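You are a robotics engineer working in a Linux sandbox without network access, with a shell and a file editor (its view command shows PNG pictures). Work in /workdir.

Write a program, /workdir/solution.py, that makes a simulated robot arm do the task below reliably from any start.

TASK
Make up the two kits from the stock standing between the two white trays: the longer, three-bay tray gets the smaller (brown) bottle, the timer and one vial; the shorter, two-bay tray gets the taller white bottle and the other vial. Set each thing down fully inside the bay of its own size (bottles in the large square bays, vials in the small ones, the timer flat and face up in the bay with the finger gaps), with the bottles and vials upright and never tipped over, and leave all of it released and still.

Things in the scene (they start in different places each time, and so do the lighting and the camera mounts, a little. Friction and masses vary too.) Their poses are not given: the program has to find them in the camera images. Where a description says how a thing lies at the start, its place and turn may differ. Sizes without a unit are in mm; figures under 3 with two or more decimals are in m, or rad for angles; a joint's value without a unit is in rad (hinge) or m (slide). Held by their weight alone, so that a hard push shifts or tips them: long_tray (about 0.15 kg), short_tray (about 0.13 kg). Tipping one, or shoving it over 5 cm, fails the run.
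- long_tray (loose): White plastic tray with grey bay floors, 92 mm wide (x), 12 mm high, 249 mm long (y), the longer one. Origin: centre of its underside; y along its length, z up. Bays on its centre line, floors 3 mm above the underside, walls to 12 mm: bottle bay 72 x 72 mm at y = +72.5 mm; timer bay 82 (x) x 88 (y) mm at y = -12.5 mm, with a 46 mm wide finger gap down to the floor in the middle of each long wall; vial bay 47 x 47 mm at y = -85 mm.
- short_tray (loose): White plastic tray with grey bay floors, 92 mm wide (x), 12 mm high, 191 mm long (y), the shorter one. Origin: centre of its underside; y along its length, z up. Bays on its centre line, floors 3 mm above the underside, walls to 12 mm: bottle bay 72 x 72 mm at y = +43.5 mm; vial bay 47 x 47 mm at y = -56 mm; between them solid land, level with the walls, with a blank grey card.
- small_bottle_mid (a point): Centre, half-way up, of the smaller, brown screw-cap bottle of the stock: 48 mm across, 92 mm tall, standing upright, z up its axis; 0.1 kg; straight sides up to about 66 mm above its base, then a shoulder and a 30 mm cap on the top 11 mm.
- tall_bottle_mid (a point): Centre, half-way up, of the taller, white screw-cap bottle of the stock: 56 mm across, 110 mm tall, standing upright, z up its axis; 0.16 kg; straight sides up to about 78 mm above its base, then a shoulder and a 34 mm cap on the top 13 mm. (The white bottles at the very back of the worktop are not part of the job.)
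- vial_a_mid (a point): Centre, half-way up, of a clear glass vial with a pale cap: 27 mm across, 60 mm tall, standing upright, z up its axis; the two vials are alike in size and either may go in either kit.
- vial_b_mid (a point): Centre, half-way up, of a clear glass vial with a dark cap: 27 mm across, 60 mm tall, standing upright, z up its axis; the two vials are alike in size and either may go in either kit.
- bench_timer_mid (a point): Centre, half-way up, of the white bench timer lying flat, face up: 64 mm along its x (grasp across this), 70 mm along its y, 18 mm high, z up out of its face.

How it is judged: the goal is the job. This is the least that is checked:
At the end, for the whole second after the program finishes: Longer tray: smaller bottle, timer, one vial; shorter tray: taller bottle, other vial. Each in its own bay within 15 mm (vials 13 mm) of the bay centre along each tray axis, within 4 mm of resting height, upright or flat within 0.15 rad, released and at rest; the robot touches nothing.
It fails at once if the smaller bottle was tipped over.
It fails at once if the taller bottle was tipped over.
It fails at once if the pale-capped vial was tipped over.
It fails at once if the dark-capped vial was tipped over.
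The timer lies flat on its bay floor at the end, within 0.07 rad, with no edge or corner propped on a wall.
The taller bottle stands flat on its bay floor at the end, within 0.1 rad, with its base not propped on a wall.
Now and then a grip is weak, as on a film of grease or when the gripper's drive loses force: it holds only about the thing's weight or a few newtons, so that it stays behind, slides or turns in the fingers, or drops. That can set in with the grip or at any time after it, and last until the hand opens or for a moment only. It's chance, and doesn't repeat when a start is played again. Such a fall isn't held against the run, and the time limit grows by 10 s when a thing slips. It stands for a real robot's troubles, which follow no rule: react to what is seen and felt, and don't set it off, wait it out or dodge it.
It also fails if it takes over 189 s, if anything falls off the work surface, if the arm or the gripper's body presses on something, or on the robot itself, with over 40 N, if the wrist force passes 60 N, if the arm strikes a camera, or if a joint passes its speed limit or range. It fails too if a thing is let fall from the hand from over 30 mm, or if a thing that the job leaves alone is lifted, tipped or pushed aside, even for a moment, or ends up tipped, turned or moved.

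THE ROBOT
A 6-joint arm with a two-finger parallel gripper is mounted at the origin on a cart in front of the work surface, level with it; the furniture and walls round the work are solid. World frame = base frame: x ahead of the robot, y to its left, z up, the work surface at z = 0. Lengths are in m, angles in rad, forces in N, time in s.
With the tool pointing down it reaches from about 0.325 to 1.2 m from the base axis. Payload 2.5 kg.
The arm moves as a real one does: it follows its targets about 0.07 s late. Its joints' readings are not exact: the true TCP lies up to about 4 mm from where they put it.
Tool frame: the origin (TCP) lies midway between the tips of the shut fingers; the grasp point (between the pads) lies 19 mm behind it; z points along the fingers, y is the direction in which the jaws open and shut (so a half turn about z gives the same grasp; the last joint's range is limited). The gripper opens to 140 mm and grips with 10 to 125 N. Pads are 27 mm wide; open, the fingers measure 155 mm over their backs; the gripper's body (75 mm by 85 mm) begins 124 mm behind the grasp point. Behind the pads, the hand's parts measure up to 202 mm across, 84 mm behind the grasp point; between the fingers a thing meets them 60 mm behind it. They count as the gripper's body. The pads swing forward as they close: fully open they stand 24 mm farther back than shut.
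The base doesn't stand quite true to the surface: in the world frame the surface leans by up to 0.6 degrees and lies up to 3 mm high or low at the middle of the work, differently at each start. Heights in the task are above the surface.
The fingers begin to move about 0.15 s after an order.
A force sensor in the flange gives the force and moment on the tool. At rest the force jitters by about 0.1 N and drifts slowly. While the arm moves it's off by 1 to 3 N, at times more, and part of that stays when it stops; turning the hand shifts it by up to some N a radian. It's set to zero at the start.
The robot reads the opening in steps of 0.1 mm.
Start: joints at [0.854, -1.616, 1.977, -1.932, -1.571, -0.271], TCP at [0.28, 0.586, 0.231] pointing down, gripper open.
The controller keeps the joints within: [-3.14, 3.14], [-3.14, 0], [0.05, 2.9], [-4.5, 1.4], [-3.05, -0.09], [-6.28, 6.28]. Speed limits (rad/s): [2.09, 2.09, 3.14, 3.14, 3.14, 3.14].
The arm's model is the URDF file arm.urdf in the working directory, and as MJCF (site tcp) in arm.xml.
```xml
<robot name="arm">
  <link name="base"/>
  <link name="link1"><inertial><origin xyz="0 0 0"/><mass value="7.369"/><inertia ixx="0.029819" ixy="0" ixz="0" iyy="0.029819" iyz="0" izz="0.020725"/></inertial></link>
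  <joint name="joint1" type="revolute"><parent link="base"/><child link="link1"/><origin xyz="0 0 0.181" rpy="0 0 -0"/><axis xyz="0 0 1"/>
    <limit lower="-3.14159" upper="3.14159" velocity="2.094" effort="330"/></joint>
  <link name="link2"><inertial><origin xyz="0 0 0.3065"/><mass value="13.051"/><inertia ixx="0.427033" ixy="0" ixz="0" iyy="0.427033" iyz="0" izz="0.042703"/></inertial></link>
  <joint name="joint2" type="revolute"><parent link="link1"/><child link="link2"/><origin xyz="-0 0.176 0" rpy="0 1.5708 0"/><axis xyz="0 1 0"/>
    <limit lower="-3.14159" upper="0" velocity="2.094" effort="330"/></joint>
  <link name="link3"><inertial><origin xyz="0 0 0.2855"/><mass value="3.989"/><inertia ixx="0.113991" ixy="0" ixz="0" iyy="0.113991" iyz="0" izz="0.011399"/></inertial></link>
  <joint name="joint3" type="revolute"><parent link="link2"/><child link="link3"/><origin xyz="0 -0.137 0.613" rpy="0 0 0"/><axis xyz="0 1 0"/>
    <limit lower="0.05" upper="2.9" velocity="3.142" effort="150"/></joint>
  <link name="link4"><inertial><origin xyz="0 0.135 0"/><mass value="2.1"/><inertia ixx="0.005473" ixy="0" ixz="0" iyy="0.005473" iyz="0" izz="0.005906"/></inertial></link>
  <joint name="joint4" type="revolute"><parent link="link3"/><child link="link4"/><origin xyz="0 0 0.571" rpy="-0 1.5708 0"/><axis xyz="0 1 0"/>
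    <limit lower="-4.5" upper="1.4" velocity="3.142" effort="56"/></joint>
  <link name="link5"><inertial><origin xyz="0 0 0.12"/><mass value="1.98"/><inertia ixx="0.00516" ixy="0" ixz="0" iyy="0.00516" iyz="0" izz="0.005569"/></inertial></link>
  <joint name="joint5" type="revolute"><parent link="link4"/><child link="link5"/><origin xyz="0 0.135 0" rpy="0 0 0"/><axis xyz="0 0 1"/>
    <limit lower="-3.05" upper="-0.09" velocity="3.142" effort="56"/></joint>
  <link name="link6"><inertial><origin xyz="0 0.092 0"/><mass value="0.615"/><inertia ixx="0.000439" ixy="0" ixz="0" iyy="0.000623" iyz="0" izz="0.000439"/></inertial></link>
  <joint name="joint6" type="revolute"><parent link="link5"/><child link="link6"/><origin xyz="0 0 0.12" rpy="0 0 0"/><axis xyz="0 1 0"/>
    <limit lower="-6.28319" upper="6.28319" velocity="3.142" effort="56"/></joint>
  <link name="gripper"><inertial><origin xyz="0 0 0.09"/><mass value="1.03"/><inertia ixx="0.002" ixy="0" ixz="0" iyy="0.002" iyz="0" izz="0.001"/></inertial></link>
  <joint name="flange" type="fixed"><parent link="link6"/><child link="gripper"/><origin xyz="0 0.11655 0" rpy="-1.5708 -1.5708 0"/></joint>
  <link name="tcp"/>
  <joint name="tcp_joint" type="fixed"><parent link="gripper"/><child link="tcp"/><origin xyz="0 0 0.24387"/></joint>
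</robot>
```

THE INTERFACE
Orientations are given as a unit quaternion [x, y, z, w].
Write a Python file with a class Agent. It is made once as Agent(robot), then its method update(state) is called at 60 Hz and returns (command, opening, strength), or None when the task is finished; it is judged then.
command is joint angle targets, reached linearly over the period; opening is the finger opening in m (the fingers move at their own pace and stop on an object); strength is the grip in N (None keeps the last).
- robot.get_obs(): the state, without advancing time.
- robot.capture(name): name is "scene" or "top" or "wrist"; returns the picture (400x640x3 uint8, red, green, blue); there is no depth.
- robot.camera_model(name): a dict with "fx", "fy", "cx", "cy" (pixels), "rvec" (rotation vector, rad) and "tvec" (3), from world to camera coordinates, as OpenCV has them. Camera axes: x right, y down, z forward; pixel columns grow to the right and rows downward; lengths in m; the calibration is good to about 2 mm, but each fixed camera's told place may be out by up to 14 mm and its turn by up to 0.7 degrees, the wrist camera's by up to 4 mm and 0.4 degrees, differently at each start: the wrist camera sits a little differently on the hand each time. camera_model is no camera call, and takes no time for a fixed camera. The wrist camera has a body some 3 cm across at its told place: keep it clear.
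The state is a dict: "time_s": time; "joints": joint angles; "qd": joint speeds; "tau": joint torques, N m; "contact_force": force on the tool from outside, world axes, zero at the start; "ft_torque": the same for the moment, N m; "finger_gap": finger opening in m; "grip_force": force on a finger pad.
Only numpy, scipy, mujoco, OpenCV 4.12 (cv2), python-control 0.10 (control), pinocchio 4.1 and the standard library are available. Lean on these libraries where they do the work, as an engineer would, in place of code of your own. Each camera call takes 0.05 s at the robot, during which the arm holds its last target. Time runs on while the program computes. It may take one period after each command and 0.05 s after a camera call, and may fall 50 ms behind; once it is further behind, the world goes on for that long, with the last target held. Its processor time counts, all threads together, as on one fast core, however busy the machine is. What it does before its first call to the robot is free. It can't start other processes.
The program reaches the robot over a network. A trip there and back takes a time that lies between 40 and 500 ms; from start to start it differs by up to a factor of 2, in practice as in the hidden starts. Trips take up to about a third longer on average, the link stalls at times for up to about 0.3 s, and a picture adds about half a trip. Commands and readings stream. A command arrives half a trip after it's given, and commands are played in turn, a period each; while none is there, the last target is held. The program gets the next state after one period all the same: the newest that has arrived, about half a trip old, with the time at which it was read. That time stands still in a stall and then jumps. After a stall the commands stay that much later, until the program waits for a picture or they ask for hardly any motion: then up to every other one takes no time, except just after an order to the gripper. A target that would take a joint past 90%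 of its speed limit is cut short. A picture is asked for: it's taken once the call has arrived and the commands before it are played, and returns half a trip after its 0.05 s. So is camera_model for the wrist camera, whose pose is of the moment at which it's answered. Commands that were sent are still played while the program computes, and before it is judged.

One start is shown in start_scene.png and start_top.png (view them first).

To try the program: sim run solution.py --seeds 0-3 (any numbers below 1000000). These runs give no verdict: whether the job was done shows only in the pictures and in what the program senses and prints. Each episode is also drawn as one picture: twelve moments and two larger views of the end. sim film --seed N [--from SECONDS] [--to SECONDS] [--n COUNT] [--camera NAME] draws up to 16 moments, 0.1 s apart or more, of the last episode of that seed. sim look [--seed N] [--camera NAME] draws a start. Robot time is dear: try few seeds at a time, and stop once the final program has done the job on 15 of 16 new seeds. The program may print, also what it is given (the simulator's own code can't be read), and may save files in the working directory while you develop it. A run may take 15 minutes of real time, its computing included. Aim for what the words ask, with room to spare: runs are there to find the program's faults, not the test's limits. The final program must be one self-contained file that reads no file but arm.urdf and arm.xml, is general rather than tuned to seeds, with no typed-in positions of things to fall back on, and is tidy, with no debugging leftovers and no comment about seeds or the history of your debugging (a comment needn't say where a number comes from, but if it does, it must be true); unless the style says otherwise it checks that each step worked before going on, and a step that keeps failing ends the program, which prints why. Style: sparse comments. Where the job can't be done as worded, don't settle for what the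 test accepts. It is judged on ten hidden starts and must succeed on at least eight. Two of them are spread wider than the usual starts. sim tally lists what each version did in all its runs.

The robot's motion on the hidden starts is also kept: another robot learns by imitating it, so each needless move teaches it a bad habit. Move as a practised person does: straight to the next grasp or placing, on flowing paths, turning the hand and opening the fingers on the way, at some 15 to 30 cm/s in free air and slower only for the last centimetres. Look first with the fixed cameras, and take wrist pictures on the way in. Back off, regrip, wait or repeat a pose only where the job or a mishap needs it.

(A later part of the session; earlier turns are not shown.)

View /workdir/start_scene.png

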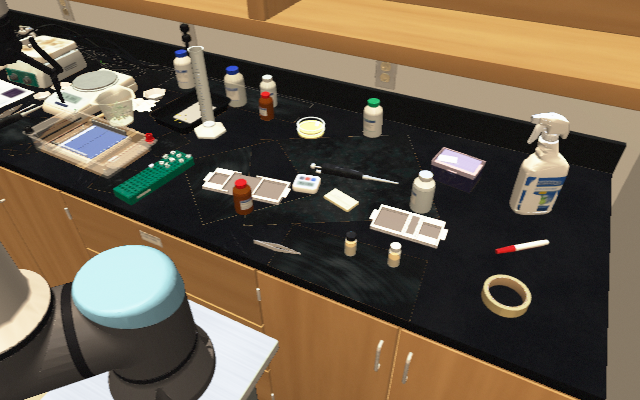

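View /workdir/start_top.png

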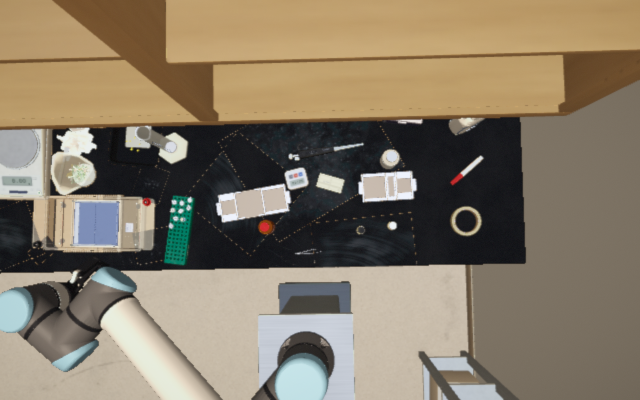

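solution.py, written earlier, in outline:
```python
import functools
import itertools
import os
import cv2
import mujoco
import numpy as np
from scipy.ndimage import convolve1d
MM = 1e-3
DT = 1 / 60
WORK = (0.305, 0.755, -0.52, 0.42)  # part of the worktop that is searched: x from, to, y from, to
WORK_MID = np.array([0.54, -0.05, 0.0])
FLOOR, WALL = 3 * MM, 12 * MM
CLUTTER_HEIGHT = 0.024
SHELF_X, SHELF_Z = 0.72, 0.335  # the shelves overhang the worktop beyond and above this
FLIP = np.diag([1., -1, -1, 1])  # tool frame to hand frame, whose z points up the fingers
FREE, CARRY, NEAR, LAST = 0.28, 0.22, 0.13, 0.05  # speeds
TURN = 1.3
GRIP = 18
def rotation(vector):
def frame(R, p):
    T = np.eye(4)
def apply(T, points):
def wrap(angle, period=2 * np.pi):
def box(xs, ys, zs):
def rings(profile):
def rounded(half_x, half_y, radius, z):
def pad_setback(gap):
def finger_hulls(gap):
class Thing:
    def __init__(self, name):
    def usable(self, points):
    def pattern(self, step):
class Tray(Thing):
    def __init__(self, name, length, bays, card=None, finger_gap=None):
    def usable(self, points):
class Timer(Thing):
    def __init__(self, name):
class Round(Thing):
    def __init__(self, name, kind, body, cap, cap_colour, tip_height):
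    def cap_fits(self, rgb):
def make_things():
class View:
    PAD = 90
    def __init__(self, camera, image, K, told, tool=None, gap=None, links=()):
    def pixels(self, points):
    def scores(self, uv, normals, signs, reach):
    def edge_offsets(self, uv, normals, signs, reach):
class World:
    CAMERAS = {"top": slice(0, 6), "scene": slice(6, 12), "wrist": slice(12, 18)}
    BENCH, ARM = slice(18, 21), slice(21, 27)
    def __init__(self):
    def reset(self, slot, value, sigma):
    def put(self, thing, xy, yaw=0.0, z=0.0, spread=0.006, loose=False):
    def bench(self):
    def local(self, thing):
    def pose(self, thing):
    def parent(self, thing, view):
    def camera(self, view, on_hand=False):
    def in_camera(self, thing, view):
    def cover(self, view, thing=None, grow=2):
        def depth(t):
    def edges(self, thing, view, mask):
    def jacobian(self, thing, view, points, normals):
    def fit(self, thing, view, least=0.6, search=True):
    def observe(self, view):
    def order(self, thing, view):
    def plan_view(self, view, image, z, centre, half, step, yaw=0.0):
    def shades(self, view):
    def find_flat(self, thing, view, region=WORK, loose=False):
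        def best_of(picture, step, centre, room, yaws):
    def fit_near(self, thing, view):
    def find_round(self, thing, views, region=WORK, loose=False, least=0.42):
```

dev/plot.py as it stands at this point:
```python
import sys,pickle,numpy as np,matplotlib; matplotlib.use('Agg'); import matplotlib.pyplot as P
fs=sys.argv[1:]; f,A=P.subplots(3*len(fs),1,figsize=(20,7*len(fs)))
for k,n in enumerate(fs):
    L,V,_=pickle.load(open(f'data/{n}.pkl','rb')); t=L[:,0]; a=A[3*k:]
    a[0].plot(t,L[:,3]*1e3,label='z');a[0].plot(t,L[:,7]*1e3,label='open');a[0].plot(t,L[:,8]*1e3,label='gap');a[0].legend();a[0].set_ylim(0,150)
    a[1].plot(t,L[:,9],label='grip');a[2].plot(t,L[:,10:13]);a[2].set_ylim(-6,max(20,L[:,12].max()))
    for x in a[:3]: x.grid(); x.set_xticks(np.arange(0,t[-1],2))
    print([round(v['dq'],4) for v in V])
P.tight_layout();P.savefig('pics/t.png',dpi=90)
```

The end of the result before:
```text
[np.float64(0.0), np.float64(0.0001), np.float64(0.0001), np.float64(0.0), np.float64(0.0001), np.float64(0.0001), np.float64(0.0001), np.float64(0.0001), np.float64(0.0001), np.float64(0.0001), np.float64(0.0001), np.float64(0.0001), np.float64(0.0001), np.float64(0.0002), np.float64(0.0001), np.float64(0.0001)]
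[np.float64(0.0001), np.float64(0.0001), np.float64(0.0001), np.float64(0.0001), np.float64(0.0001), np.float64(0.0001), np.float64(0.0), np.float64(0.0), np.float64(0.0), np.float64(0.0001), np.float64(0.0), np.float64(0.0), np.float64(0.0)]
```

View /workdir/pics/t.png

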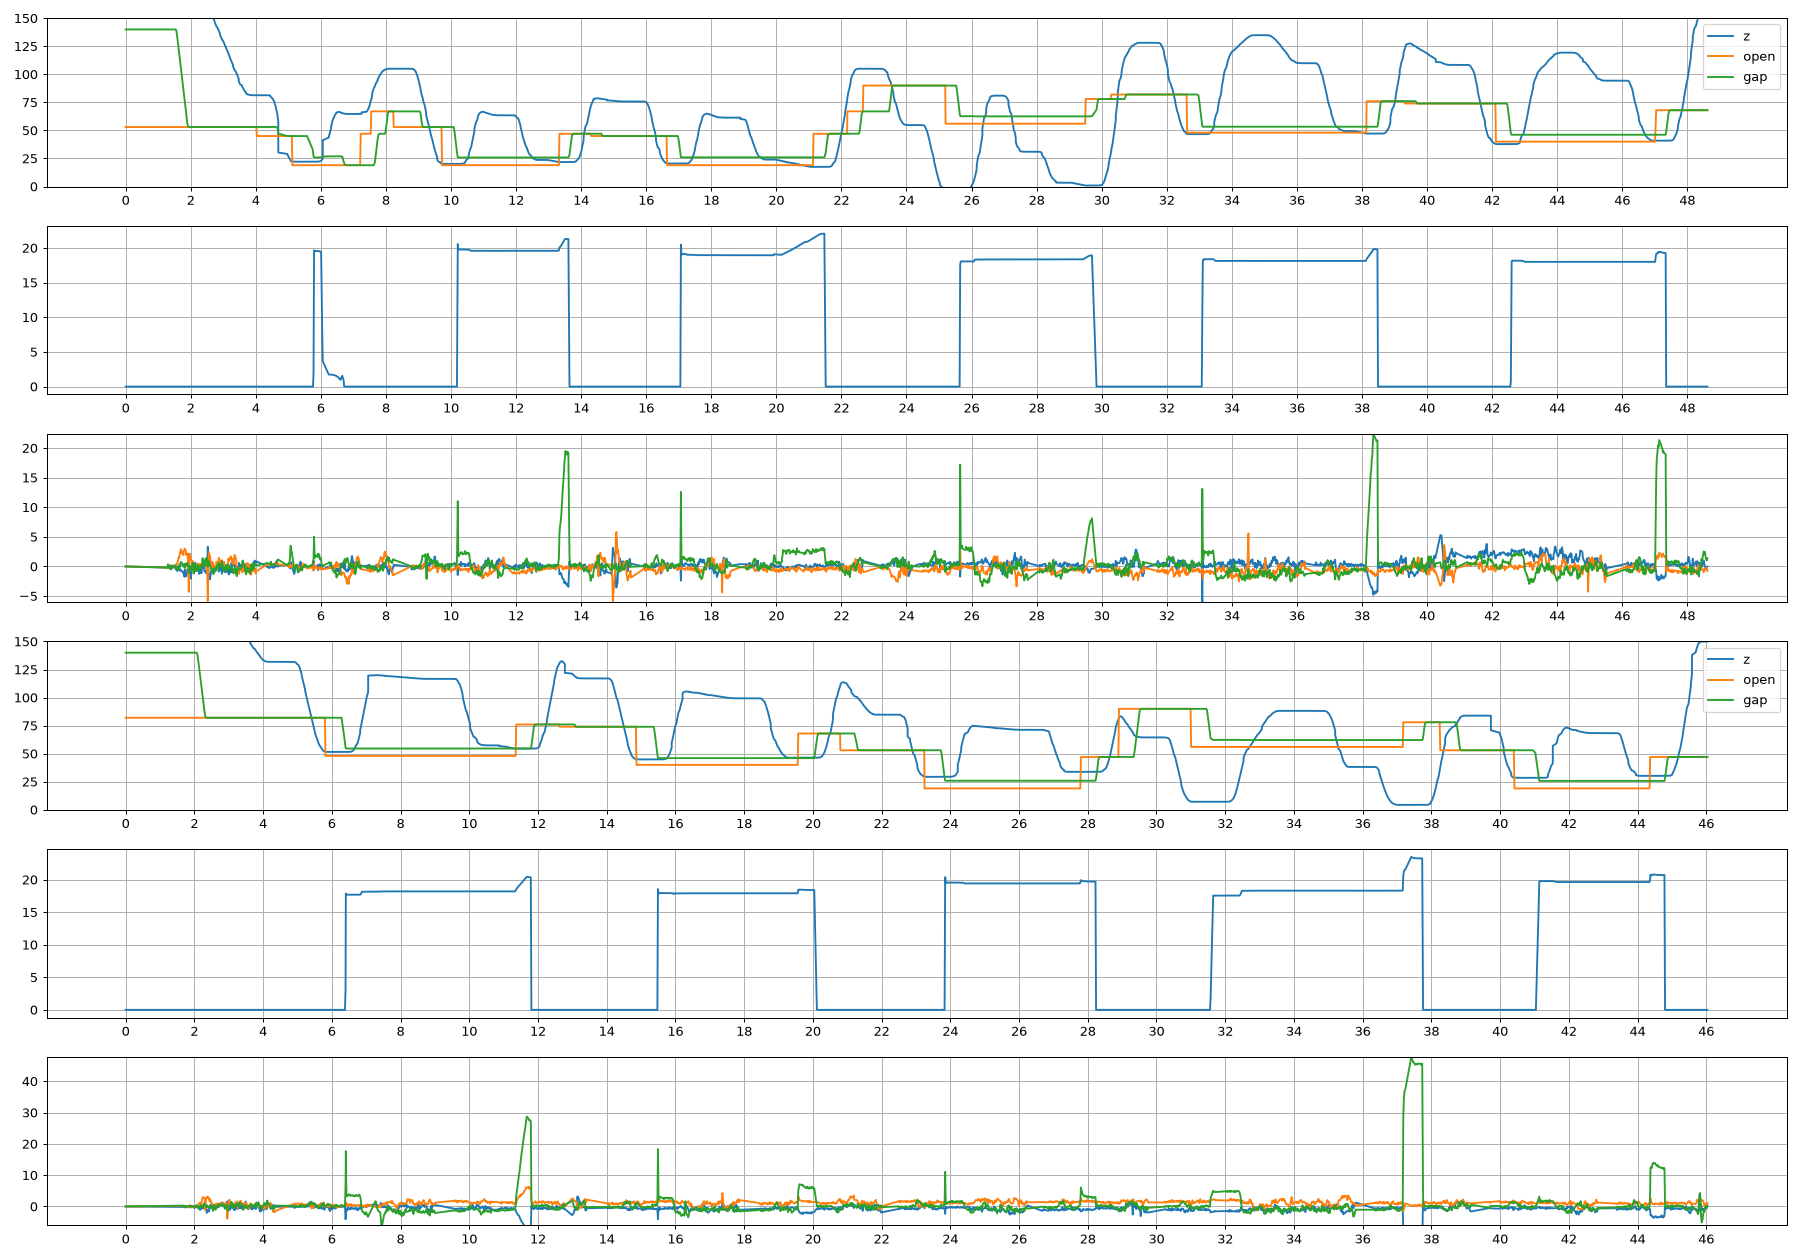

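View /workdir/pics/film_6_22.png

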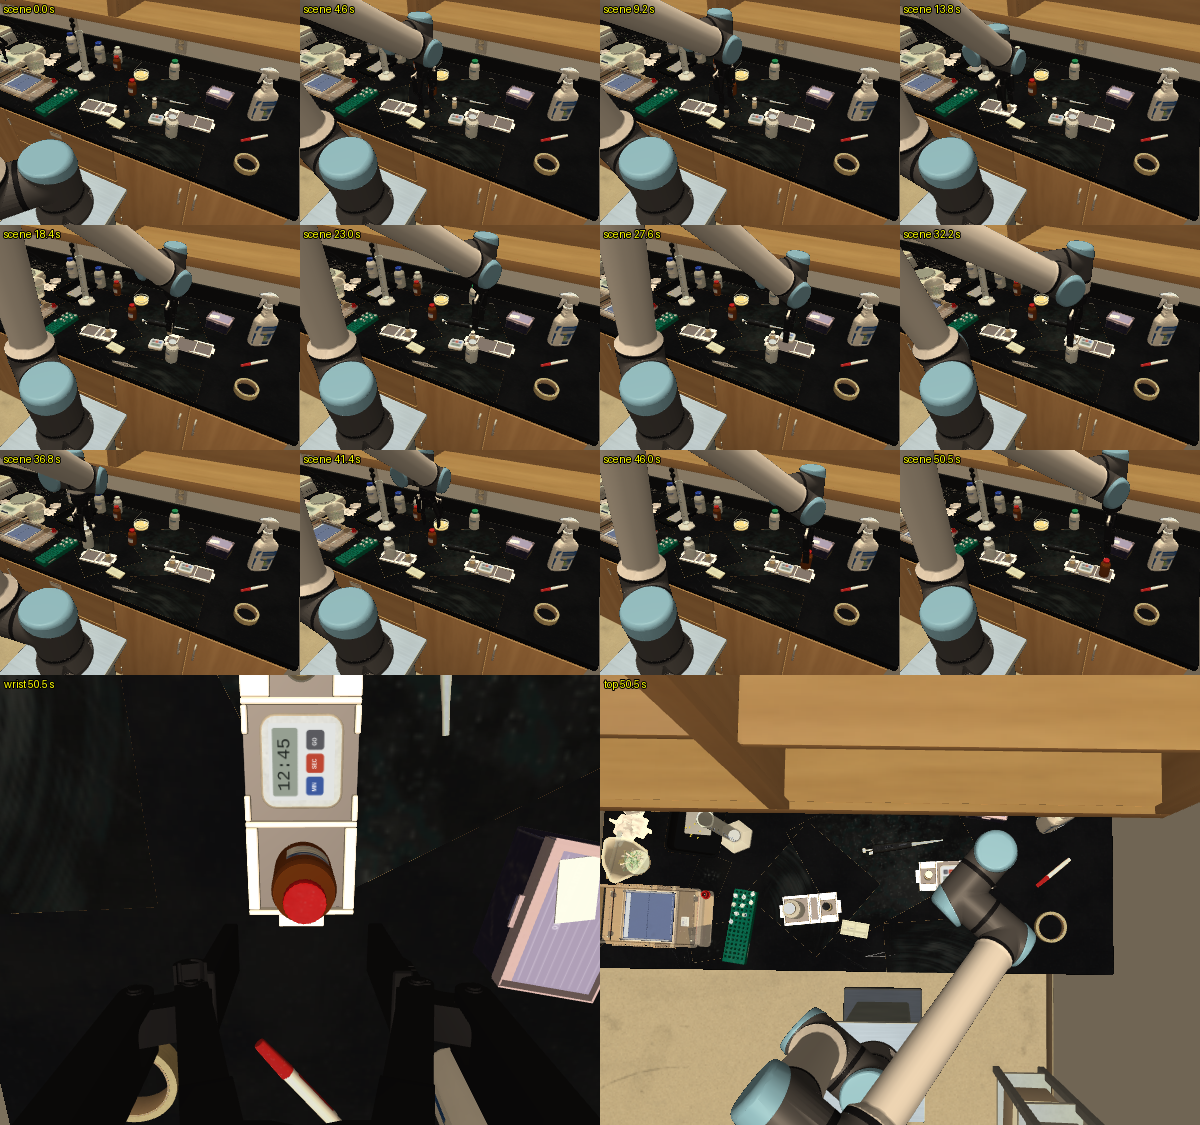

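```bash
cd /workdir; cat > dev/show.py <<'E'
import sys,pickle,numpy as np,cv2
sys.path.insert(0,'.')
from solution import *
np.set_printoptions(precision=1,suppress=True,linewidth=160)
def restore(s):
    w=World(); w.x=s['x'].copy(); w.P=s['P'].copy(); w.white=dict(s['white'])
    for t,(k,h) in zip(w.things,s['f']): t.known,t.held=k,h
    return w
def draw(w,v,s=2):
    im=cv2.resize(v.image[:,:,::-1],None,fx=s,fy=s,interpolation=cv2.INTER_CUBIC)
    for t in w.things:
        if t.known:
            for p in w.edges(t,v,w.cover(v,t))[1]: cv2.circle(im,tuple(np.round((p+.5)*s-.5).astype(int)),1,(0,200,0),-1)
    return im
if __name__=='__main__':
  ims=[]
  for a in sys.argv[1:]:
    n,ts=a.split(':'); L,V,_=pickle.load(open(f'data/{n}.pkl','rb'))
    for t in ts.split(','):
        d=min([v for v in V if 'post' in v],key=lambda v:abs(v['t']-float(t))); w=restore(d['post']); v=View(*d['args'])
        for th in w.stock:
            if th.held: print(n,t,th.name,d['pre']['x'][th.slot]*1e3,w.x[th.slot]*1e3)
        print('   ',d['pre']['x'][12:27]*1e3,'\n   ',w.x[12:27]*1e3)
        ims.append(draw(w,v)[100:,320:960] if v.camera=='wrist' else draw(w,v)[100:,320:960])
  while len(ims)%3: ims.append(0*ims[0])
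  cv2.imwrite('pics/t.png',np.vstack([np.hstack(ims[i:i+3]) for i in range(0,len(ims),3)]))
E
python dev/show.py r17136:30.2,36.3,39.7,26.7 r59127:28,46.1
```

View /workdir/pics/t.png

```text
    [-3.6 -0.8  1.1  1.1  0.5  0.7 -5.   1.6  3.  -0.2  0.   0.  -0.1 -0.7 -0.2] 
    [-2.7 -0.6  1.7  1.1  0.7  0.7 -5.   2.2  3.1 -0.6  0.2  0.1 -0.9 -0.6 -0.2]
r17136 36.3 timer [   -0.      0.     -2.4     0.      5.  -1570.8] [    0.     -0.     -2.4     0.      1.9 -1571.2]
    [-2.7 -0.6  1.7  1.1  0.7  0.7 -5.   2.2  3.1 -0.6  0.2  0.1 -0.9 -0.6 -0.2] 
    [-2.2 -0.4  1.9  1.1  0.8  0.8 -5.5  2.7  3.1  0.1 -0.  -0.1  0.3  0.9  0.1]
    [-2.2 -0.4  1.9  1.1  0.8  0.8 -5.5  2.7  3.1  0.1 -0.  -0.1  0.3  0.9  0.1] 
    [-2.  -0.5  2.2  1.1  0.8  0.8 -5.7  3.3  3.1  0.1 -0.3 -0.5  0.1  0.9  0.3]
r17136 26.7 dark-capped vial [ -0.1   0.  -26.7   0.    4.5   0. ] [ -0.4   0.1 -26.9  -0.3   3.1   0. ]
    [-4.  -0.6  0.5  1.1  0.4  0.5 -4.4  1.3  2.5 -0.   0.1  0.  -0.4  0.1  0.1] 
    [-3.6 -0.8  1.1  1.1  0.5  0.7 -5.   1.6  3.  -0.2  0.   0.  -0.1 -0.7 -0.2]
r59127 28 timer [    0.      0.     -2.4     0.     -0.1 -1570.8] [   -0.1    -0.1    -2.3     0.2     0.6 -1571.1]
    [ 4.5 -1.3 -1.3  1.1  1.6  1.4 -0.7  5.4 -5.1 -0.1  0.  -0.5 -0.7  0.1  0.1] 
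    [ 5.2 -1.3 -1.3  1.2  1.8  1.3 -1.1  5.3 -5.1 -0.1 -0.   0.4  0.1 -0.3 -0.6]
r59127 46.1 brown bottle [   5.5   -0.   -43.     0.  -101.9    0. ] [   5.5    0.1  -43.1   -3.2 -100.9   -0.9]
    [ 4.4 -1.4 -1.8  1.2  1.6  1.6 -0.5  5.3 -4.8 -0.1  0.1  0.  -0.3  0.3 -0.1] 
    [ 4.3 -0.5 -1.6  1.   1.6  1.7 -0.5  6.1 -4.7  0.  -0.  -0.1  0.1 -0.3  0.1]
```

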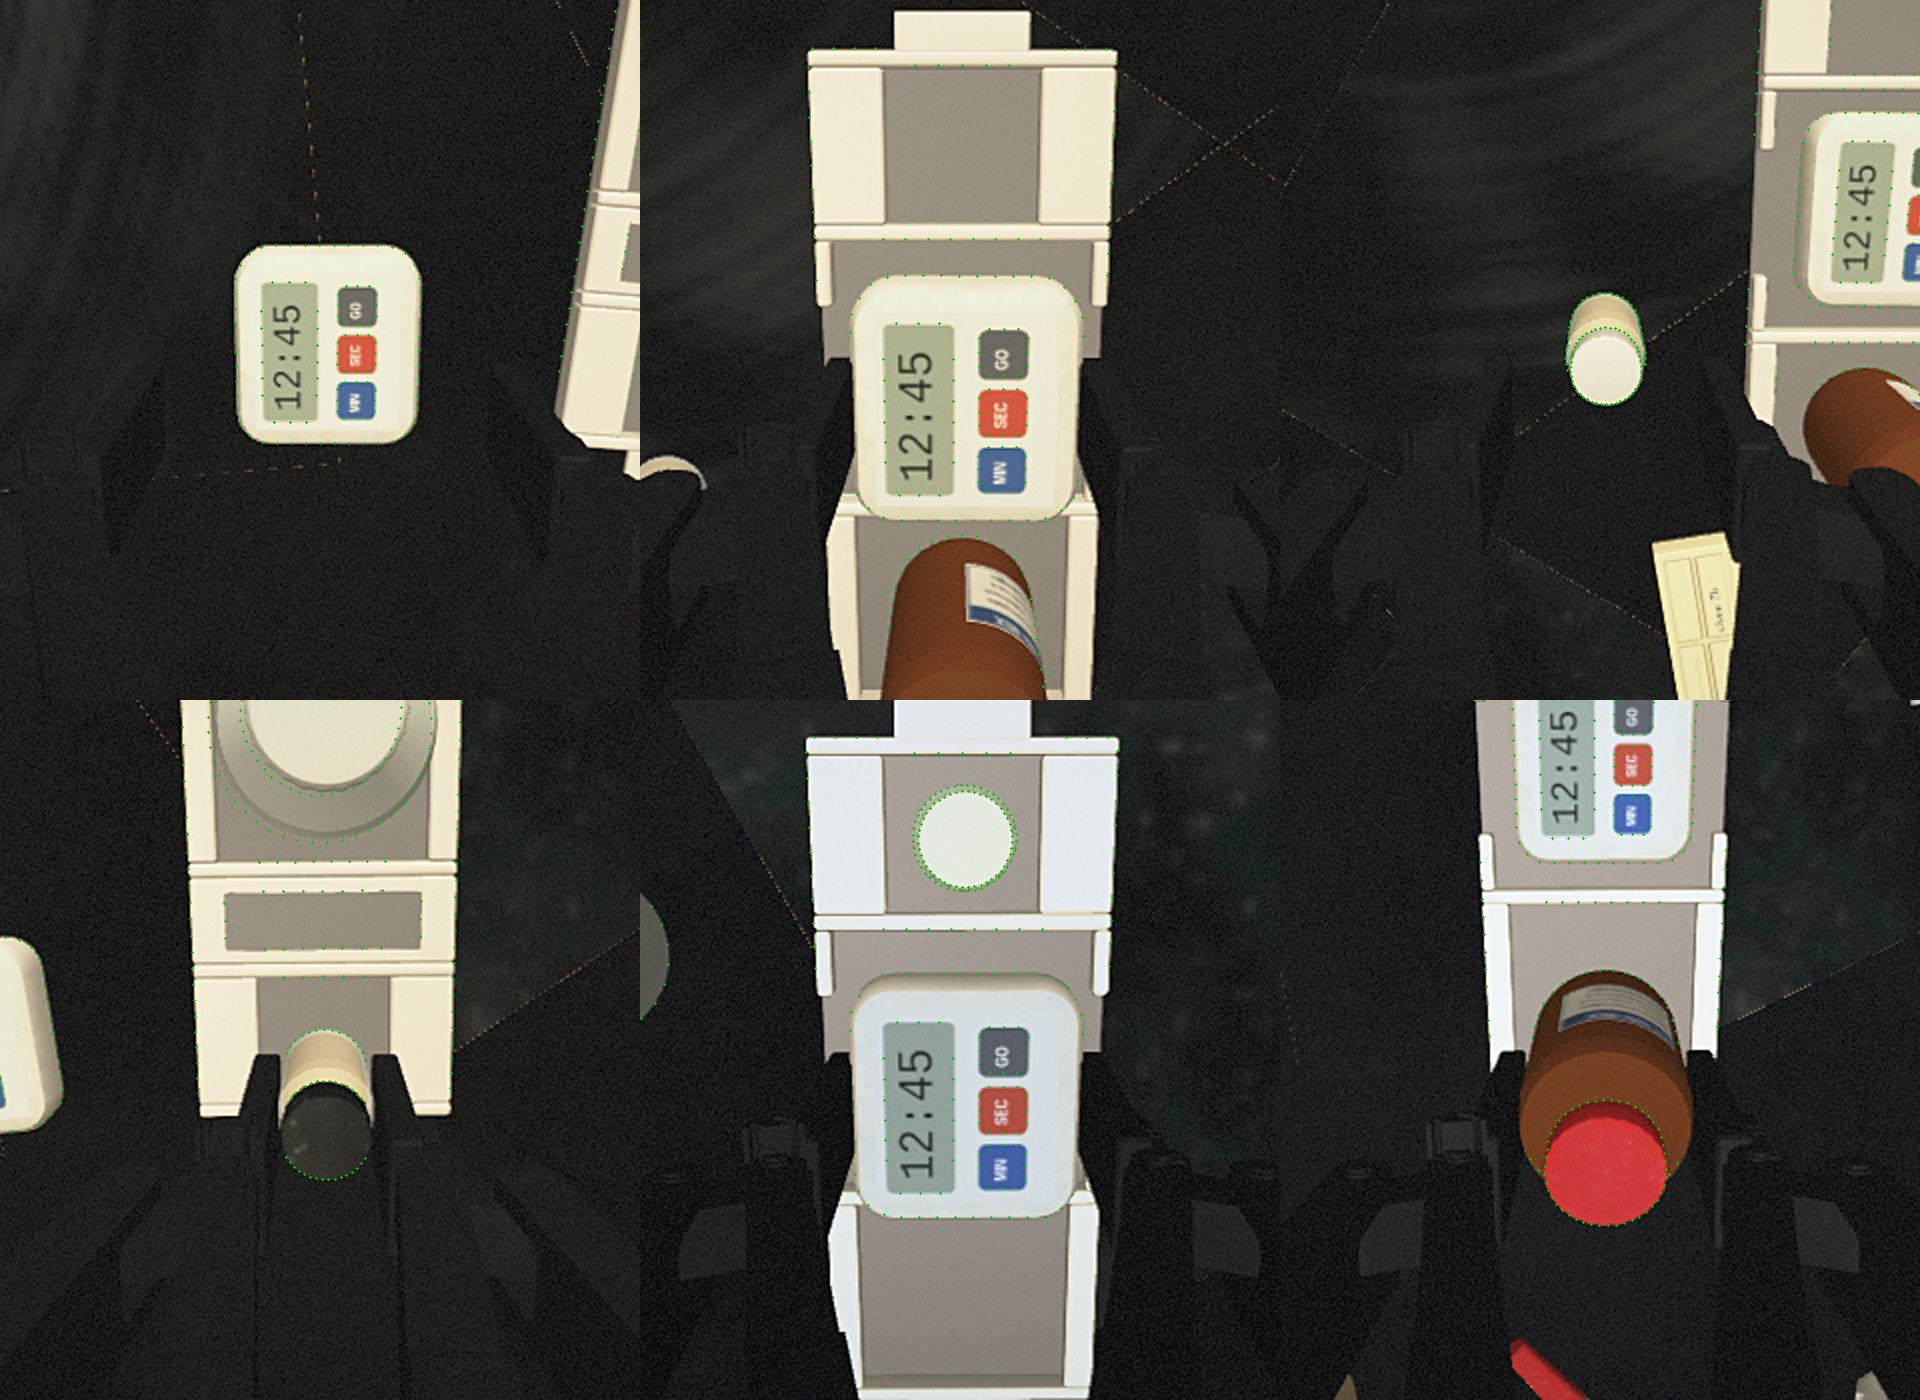

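```bash
cd /workdir; cat > dev/a.py <<'E'
from show import *
for n in ('r17136','r59127'):
  L,V,_=pickle.load(open(f'data/{n}.pkl','rb'))
  for d in V:
    if 'post' in d and d['args'][0]=='wrist':
        v=View(*d['args']); o=[]
        for i in range(7):
            if (list(d['m'].values()) and (d['m'].get(World().things[i].name) or 0)<.7): continue
            w=restore(d['post']); t=w.things[i]; z=w.x[t.slot][2]
            w.P=np.eye(len(w.x))*1e-10; w.reset(t.slot,w.x[t.slot].copy(),[.003,.003,.005,1e-4,1e-4,.01])
            w.fit(t,v,search=False); o.append(f"{t.name[:5]}{'*' if t.held else ''} {(w.x[t.slot][2]-z)*1e3:.1f}±{np.sqrt(w.P[t.slot,t.slot][2,2])*1e3:.1f}")
        print(n,round(d['t'],1),v.tool[:3,3]*1e3,o)
E
cd dev; sed -i 's#data/{n}#/workdir/data/{n}#' a.py; PYTHONPATH=/workdir python a.py
```

```text
Traceback (most recent call last):
  File "/workdir/dev/a.py", line 1, in <module>
    from show import *
  File "/workdir/dev/show.py", line 1, in <module>
    import sys,pickle,numpy as np,cv2
ModuleNotFoundError: No module named 'cv2'
```

```bash
cd /workdir; python dev/a.py
```

```text
r17136 4.9 [459.4  43.2 131.9] ['long  -1.4±1.1', 'white -0.8±1.1', 'pale- -0.3±2.5', 'dark- -1.1±2.2']
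r17136 9.6 [ 617.8 -229.7  116.7] ['short 0.4±0.7', 'brown -0.0±1.1', 'white* -0.4±0.6', 'dark- 0.3±1.8']
r17136 13.9 [ 509.9 -169.6  117.1] ['short -1.5±1.5', 'timer 0.7±1.7', 'brown 0.6±1.2', 'dark- 0.1±1.8']
r17136 18.4 [607.2 124.1  99.3] ['long  -0.7±0.6', 'brown* 0.3±0.7', 'pale- -0.3±1.6']
r17136 22.5 [462.7 -71.6  84.8] ['dark- -0.6±1.6']
r17136 26.7 [ 609.2 -324.4   71.3] ['short 0.3±0.6', 'timer 0.8±0.9', 'dark-* -0.5±0.9']
r17136 30.2 [ 477.1 -311.1   64.5] ['short -1.1±0.7', 'timer 0.6±0.9', 'white 0.7±0.7', 'dark- -1.8±1.4']
r17136 36.3 [617.5 208.7  38.2] ['long  -0.1±0.5', 'timer* -0.2±0.7']
r17136 39.7 [509.7 174.4  83.9] ['long  -1.0±0.6', 'timer -0.3±1.3', 'pale- -0.6±1.6']
r17136 43.4 [624.7 278.8  68.4] ['long  -0.7±0.5', 'pale-* 1.0±0.9']
r17136 46.5 [624.6 278.7 150. ] ['long  -0.1±0.8', 'timer -0.7±1.7', 'brown -1.2±1.5', 'pale- -2.4±2.8']
r59127 4.3 [507.6  42.1  81.4] ['short 0.4±0.7', 'brown -1.0±1.0', 'pale- -1.4±1.4', 'dark- -1.6±2.1']
r59127 8.6 [501.4  38.5 105. ] ['short 0.7±0.8', 'brown -0.4±0.9']
r59127 11.9 [500.  146.1  63.5] ['short 0.1±0.6', 'brown -2.0±0.9', 'dark-* 0.2±0.9']
r59127 15.8 [626.7 -52.6  75.8] ['long  -0.5±1.8', 'pale- 0.1±1.6']
r59127 18.9 [ 601.5 -161.8   61.4] ['long  0.2±0.5', 'timer 0.9±0.9', 'white -0.9±1.0', 'pale-* 0.0±0.9']
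r59127 23.1 [ 601.2 -180.6  105. ] ['long  0.2±0.7', 'timer 0.6±1.2', 'white -0.7±0.9']
r59127 24.4 [ 538.2 -101.6   54.8] ['long  0.0±5.0', 'timer 1.0±1.0']
r59127 28.0 [ 605.9 -233.2   31. ] ['long  -0.4±0.5', 'timer* -3.7±0.8', 'white 1.4±0.6']
r59127 31.6 [ 480.9 -202.8  128.1] ['long  -0.3±1.1', 'timer -1.2±2.2', 'white -0.1±1.2', 'pale- 0.8±2.9']
r59127 36.5 [490.2 246.9 109.9] ['short -0.4±0.6', 'white* -0.4±0.6', 'dark- -1.1±1.9']
r59127 41.2 [686.6 107.  108.4] ['brown -0.3±1.1']
r59127 46.1 [ 609.4 -319.2   94.4] ['long  -0.1±0.6', 'brown* -0.2±0.7']
r59127 48.9 [ 609.  -318.6  151.9] ['long  0.4±0.8', 'timer -7.6±1.6', 'brown -0.7±1.4']
```

```bash
cd /workdir; python - <<'E'
import pickle,numpy as np,sys
from solution import Arm
np.set_printoptions(precision=2,suppress=True,linewidth=160); A=Arm()
L,V,_=pickle.load(open('data/r17136.pkl','rb'))
for a,b in((31.4,32.7),(36.3,37.9)):
  for r in L[(L[:,0]>a)&(L[:,0]<b)][::3]: print(round(r[0],2),r[1:4]*1e3,A.tool(r[13:19])[:3,3]*1e3,r[7:9]*1e3,r[9:13])
E
```

```text
31.42 [ 477.99 -311.28    7.11] [ 477.91 -311.16    7.05] [56.   89.96] [ 0.   -0.78  1.27  0.1 ]
31.47 [ 477.99 -311.28    7.11] [ 477.97 -311.23    7.05] [56.   89.05] [ 0.   -1.01  1.59  0.29]
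31.47 [ 477.99 -311.28    7.11] [ 477.97 -311.23    7.05] [56.   89.05] [ 0.   -1.01  1.59  0.29]
31.51 [ 477.99 -311.28    7.11] [ 477.98 -311.26    7.07] [56.   80.08] [ 0.   -0.88  1.84  0.02]
31.56 [ 477.99 -311.28    7.11] [ 477.98 -311.26    7.07] [56.   67.73] [ 0.   -1.29  1.62  0.05]
31.67 [ 477.99 -311.28    7.11] [ 478.15 -311.53    7.36] [56.   62.27] [17.54 -1.75  2.3   4.67]
32.05 [ 477.99 -311.28    7.11] [ 478.1  -311.46    7.31] [56.   62.27] [17.56 -1.47  1.91  4.88]
32.1 [ 477.99 -311.28    7.15] [ 478.16 -311.49    7.34] [56.   62.27] [17.56 -1.65  1.85  4.94]
32.14 [ 477.99 -311.28    7.46] [ 478.16 -311.51    7.36] [56.   62.27] [17.56 -1.09  2.47  4.61]
32.19 [ 477.99 -311.28    8.5 ] [ 478.17 -311.52    7.37] [56.   62.27] [17.56 -1.4   2.    4.81]
32.25 [ 477.99 -311.28   10.73] [ 478.18 -311.47    7.34] [56.   62.27] [17.56 -1.6   2.2   4.9 ]
32.3 [ 477.99 -311.28   14.46] [ 478.14 -311.48    7.33] [56.   62.27] [17.56 -1.42  2.14  4.75]
32.35 [ 477.98 -311.24   19.74] [ 478.16 -311.5     7.36] [56.   62.27] [17.56 -1.25  2.1   4.99]
32.4 [ 477.94 -310.87   26.15] [ 478.16 -311.51    7.36] [56.   62.27] [17.56 -1.2   2.    4.84]
32.45 [ 477.8  -309.6    32.97] [ 478.15 -311.49    7.38] [56.   62.27] [17.79 -1.02  1.3   2.96]
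32.5 [ 477.48 -306.79   39.37] [ 478.03 -311.4     7.55] [56.   62.14] [18.29 -0.9   1.82 -1.18]
32.53 [ 476.94 -302.01   44.8 ] [ 477.93 -311.23    7.93] [56.   62.14] [18.29 -1.41  1.1  -1.75]
32.57 [ 476.15 -295.13   49.12] [ 477.87 -311.14    8.77] [56.   62.14] [18.3  -1.32  1.31 -1.56]
32.62 [ 475.17 -286.44   52.46] [ 477.76 -311.04   11.08] [56.   62.14] [18.3  -1.17  0.83 -1.78]
32.69 [ 474.04 -276.51   55.14] [ 477.84 -311.11   16.36] [56.   62.14] [18.3  -0.84  1.2  -2.02]
36.33 [617.52 208.75  38.17] [617.5  208.74  38.13] [56.   62.14] [18.31 -0.6   1.13 -1.04]
36.38 [617.51 208.73  38.03] [617.41 208.76  38.07] [56.   62.14] [18.31 -0.56  1.03 -1.37]
36.43 [617.4  208.59  37.  ] [617.43 208.73  38.09] [56.   62.14] [18.31 -0.76  1.17 -1.21]
36.48 [617.1  208.22  34.19] [617.43 208.73  38.06] [56.   62.14] [18.31 -0.61  1.15 -0.93]
36.52 [616.68 207.69  29.69] [617.43 208.76  38.09] [56.   62.14] [18.31 -0.66  1.36 -0.96]
36.57 [616.31 207.23  24.61] [617.44 208.73  38.11] [56.   62.14] [18.31 -0.48  1.06 -1.14]
36.62 [616.13 207.    19.98] [617.42 208.73  38.07] [56.   62.14] [18.31 -0.4   0.83 -1.29]
36.67 [616.09 206.94  15.88] [617.46 208.75  38.09] [56.   62.14] [18.31 -0.54  1.05 -1.02]
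36.72 [616.08 206.94  12.27] [617.41 208.77  38.01] [56.   62.14] [18.31 -0.74  1.21 -0.75]
36.77 [616.08 206.94   9.42] [617.49 208.6   37.52] [56.   62.14] [18.31 -0.98  0.92 -0.19]
36.81 [616.08 206.94   7.44] [617.48 208.47  36.23] [56.   62.14] [18.32 -0.6   0.78  0.1 ]
36.86 [616.08 206.94   6.08] [617.29 208.09  33.07] [56.   62.14] [18.32 -0.41  0.94 -0.13]
36.92 [616.08 206.94   5.12] [616.74 207.49  27.65] [56.   62.14] [18.31 -0.56  0.87 -0.67]
36.97 [616.08 206.94   4.56] [616.28 207.16  22.69] [56.   62.14] [18.31 -0.36  0.89 -0.61]
37.02 [616.08 206.94   4.35] [616.02 206.96  18.16] [56.   62.14] [18.31 -0.51  0.59 -0.91]
37.03 [616.08 206.94   4.32] [615.97 206.97  16.78] [56.   62.14] [18.31 -0.62  1.31 -1.24]
37.08 [616.08 206.94   4.32] [615.9  206.96  13.02] [56.   62.14] [18.31 -0.75  1.18 -1.31]
37.12 [616.08 206.94   4.32] [615.85 206.92  10.43] [56.   62.14] [18.31 -0.56  1.03 -0.7 ]
37.15 [616.08 206.94   4.32] [615.8  206.9    9.08] [56.   62.14] [18.31 -0.61  1.35 -1.01]
37.2 [616.08 206.94   4.32] [616.11 206.93   7.45] [78.03 62.14] [21.21 -9.8  -0.19 34.68]
37.24 [616.08 206.94   4.32] [617.07 206.99   7.23] [78.03 62.14] [ 21.55 -11.2    0.96  37.41]
37.24 [616.08 206.94   4.32] [617.07 206.99   7.23] [78.03 62.14] [ 21.55 -11.2    0.96  37.41]
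37.42 [616.08 206.94   4.32] [618.16 207.12   6.6 ] [78.03 62.14] [ 23.5  -15.06   0.28  47.76]
37.46 [616.08 206.94   4.32] [618.1  207.13   6.58] [78.03 62.14] [ 23.38 -14.34   0.35  46.63]
37.51 [616.08 206.94   4.32] [618.09 207.11   6.58] [78.03 62.14] [ 23.31 -14.12   0.32  45.7 ]
37.55 [616.08 206.94   4.32] [618.15 207.13   6.63] [78.03 62.14] [ 23.29 -13.82   0.43  45.5 ]
37.6 [616.08 206.94   4.32] [618.11 207.11   6.6 ] [78.03 62.14] [ 23.28 -13.82   0.26  45.61]
37.65 [616.08 206.94   4.32] [618.07 207.13   6.57] [78.03 62.14] [ 23.28 -13.94   0.37  45.7 ]
37.72 [616.08 206.94   4.32] [618.1  207.14   6.59] [78.03 62.14] [ 23.28 -13.96   0.19  45.51]
37.76 [616.08 206.94   4.32] [618.04 207.12   6.46] [78.03 64.48] [0.   0.76 1.84 3.1 ]
37.8 [616.08 206.94   4.32] [616.97 207.     5.35] [78.03 74.1 ] [ 0.   -1.22  1.34  0.45]
37.85 [616.08 206.94   4.36] [616.31 206.98   4.69] [78.03 77.87] [ 0.   -0.7   1.48 -0.06]
```

```bash
cd /workdir; cat > dev/a.py <<'E'
from show import *
ims=[]
for n,tt in (('r17136',36.3),('r59127',28),('r17136',30.2),('r59127',48.9)):
    L,V,_=pickle.load(open(f'data/{n}.pkl','rb')); d=min([v for v in V if 'post' in v],key=lambda v:abs(v['t']-tt)); v=View(*d['args'])
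    for low in (0,.012,.0179):
      for dz,dp in ((0,0),(-.004,0),(0,.1),(0,-.1)):
        w=restore(d['post']); t=w.stock[0]; t.usable=lambda p:p[:,2]>=low
        x=w.x[t.slot].copy(); x[2]+=dz; x[4]+=dp
        w.P=np.eye(len(w.x))*1e-10; w.reset(t.slot,x,[.003,.003,.01,.1,.1,.01])
        m=w.fit(t,v); w.reset(t.slot,w.x[t.slot].copy(),[.003,.003,.01,.1,.1,.01]);m=w.fit(t,v,search=False); print(n,tt,low,round(m,2),w.x[t.slot]*1e3)
    ims.append(draw(w,v,5)[300:1600,1150:2050][::1,::1])
cv2.imwrite('pics/t.png',np.hstack(ims[:2])[300:])
E
python dev/a.py
```

View /workdir/pics/t.png

```text
r17136 36.3 0 0.84 [    0.2     0.     -2.4     3.6   -15.5 -1571.7]
r17136 36.3 0 0.84 [    0.2     0.1    -2.4     5.7   -14.8 -1572.1]
r17136 36.3 0 0.84 [    0.2     0.     -2.4     4.    -15.3 -1571.9]
r17136 36.3 0 0.84 [    0.3    -0.     -2.3     2.9   -15.9 -1571.5]
r17136 36.3 0.012 0.81 [    0.2    -0.1    -2.5    -4.    -13.7 -1570.2]
r17136 36.3 0.012 0.81 [    0.1    -0.1    -2.6    -2.3   -12.1 -1570.6]
r17136 36.3 0.012 0.81 [    0.1    -0.1    -2.7    -3.6   -11.4 -1570.4]
r17136 36.3 0.012 0.81 [    0.2    -0.1    -2.4    -3.2   -14.6 -1570.2]
r17136 36.3 0.0179 0.86 [    0.5    -0.1    -1.8    -3.7   -17.6 -1570.9]
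r17136 36.3 0.0179 0.86 [    0.4    -0.1    -1.9    -3.6   -17.1 -1570.9]
r17136 36.3 0.0179 0.86 [    0.4    -0.2    -1.9    -4.2   -17.3 -1570.8]
r17136 36.3 0.0179 0.86 [    0.5    -0.1    -1.8    -4.3   -18.1 -1570.8]
r59127 28 0 0.84 [   -2.9     0.     -7.6     5.4    56.7 -1570.9]
r59127 28 0 0.84 [   -2.8     0.     -7.4     6.6    55.6 -1571.4]
r59127 28 0 0.83 [   -3.      0.     -7.8     7.1    58.8 -1571.8]
r59127 28 0 0.85 [   -2.9     0.     -7.6     7.2    56.7 -1570.2]
r59127 28 0.012 0.84 [    0.5    -0.     -1.2     9.6   -11.1 -1572.6]
r59127 28 0.012 0.84 [    0.6    -0.     -1.1    10.    -12.2 -1572.9]
r59127 28 0.012 0.84 [    0.5    -0.     -1.2    10.3   -11.2 -1573. ]
r59127 28 0.012 0.84 [    0.7    -0.     -1.     10.7   -14.3 -1573. ]
r59127 28 0.0179 0.95 [    0.7    -0.2    -0.9     2.1   -14.4 -1571.3]
r59127 28 0.0179 0.95 [    0.7    -0.2    -1.      1.9   -14.  -1571.4]
r59127 28 0.0179 0.95 [    0.6    -0.2    -1.      1.4   -13.7 -1571.1]
r59127 28 0.0179 0.95 [    0.7    -0.2    -0.9     0.4   -14.8 -1570.6]
r17136 30.2 0 0.97 [ 477.  -311.4    1.1   18.7    7.9   -3.4]
r17136 30.2 0 0.97 [ 477.  -311.4    1.2   18.7    7.    -3.3]
r17136 30.2 0 1.0 [ 477.  -311.3    1.2   24.1    9.2   -2.8]
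r17136 30.2 0 0.98 [ 477.  -311.4    1.2   18.3    6.3   -3. ]
r17136 30.2 0.012 1.0 [ 477.  -311.6    0.7   18.4    8.6   -3.7]
r17136 30.2 0.012 1.0 [ 477.  -311.6    0.7   19.1    9.    -3.6]
r17136 30.2 0.012 1.0 [ 477.  -311.6    0.7   19.1    9.1   -3.5]
r17136 30.2 0.012 0.98 [ 477.1 -311.5    0.8   14.9    7.    -3.8]
r17136 30.2 0.0179 1.0 [ 478.2 -311.4    1.2   26.4  -58.4   -3. ]
r17136 30.2 0.0179 1.0 [ 478.2 -311.4    1.2   26.6  -58.    -3.1]
r17136 30.2 0.0179 1.0 [ 478.  -311.5    1.    19.3  -45.9   -3.9]
r17136 30.2 0.0179 0.98 [ 478.3 -311.4    1.2   25.9  -65.5   -2.9]
r59127 48.9 0 0.97 [ 604.8 -230.6   -6.3   21.3   28.8   46.3]
r59127 48.9 0 0.97 [ 604.8 -230.6   -6.4   22.6   29.1   46.2]
r59127 48.9 0 0.97 [ 604.7 -230.5   -6.4   24.7   36.8   46.2]
r59127 48.9 0 0.97 [ 604.9 -230.6   -6.4   20.7   25.2   46.4]
r59127 48.9 0.012 0.97 [ 604.8 -230.6   -6.3   21.3   28.8   46.3]
r59127 48.9 0.012 0.97 [ 604.8 -230.6   -6.4   22.6   29.1   46.2]
r59127 48.9 0.012 0.97 [ 604.8 -230.6   -6.3   21.3   34.    46. ]
r59127 48.9 0.012 0.97 [ 604.9 -230.6   -6.4   21.2   24.7   46.4]
r59127 48.9 0.0179 1.0 [ 606.  -230.4    2.7   14.9  -42.6   45.2]
r59127 48.9 0.0179 1.0 [ 606.  -230.4    2.8   15.6  -39.8   45. ]
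r59127 48.9 0.0179 1.0 [ 604.9 -230.9    2.9  -14.    22.8   45.5]
r59127 48.9 0.0179 1.0 [ 606.8 -230.1    3.8   29.4  -86.    44.3]
```

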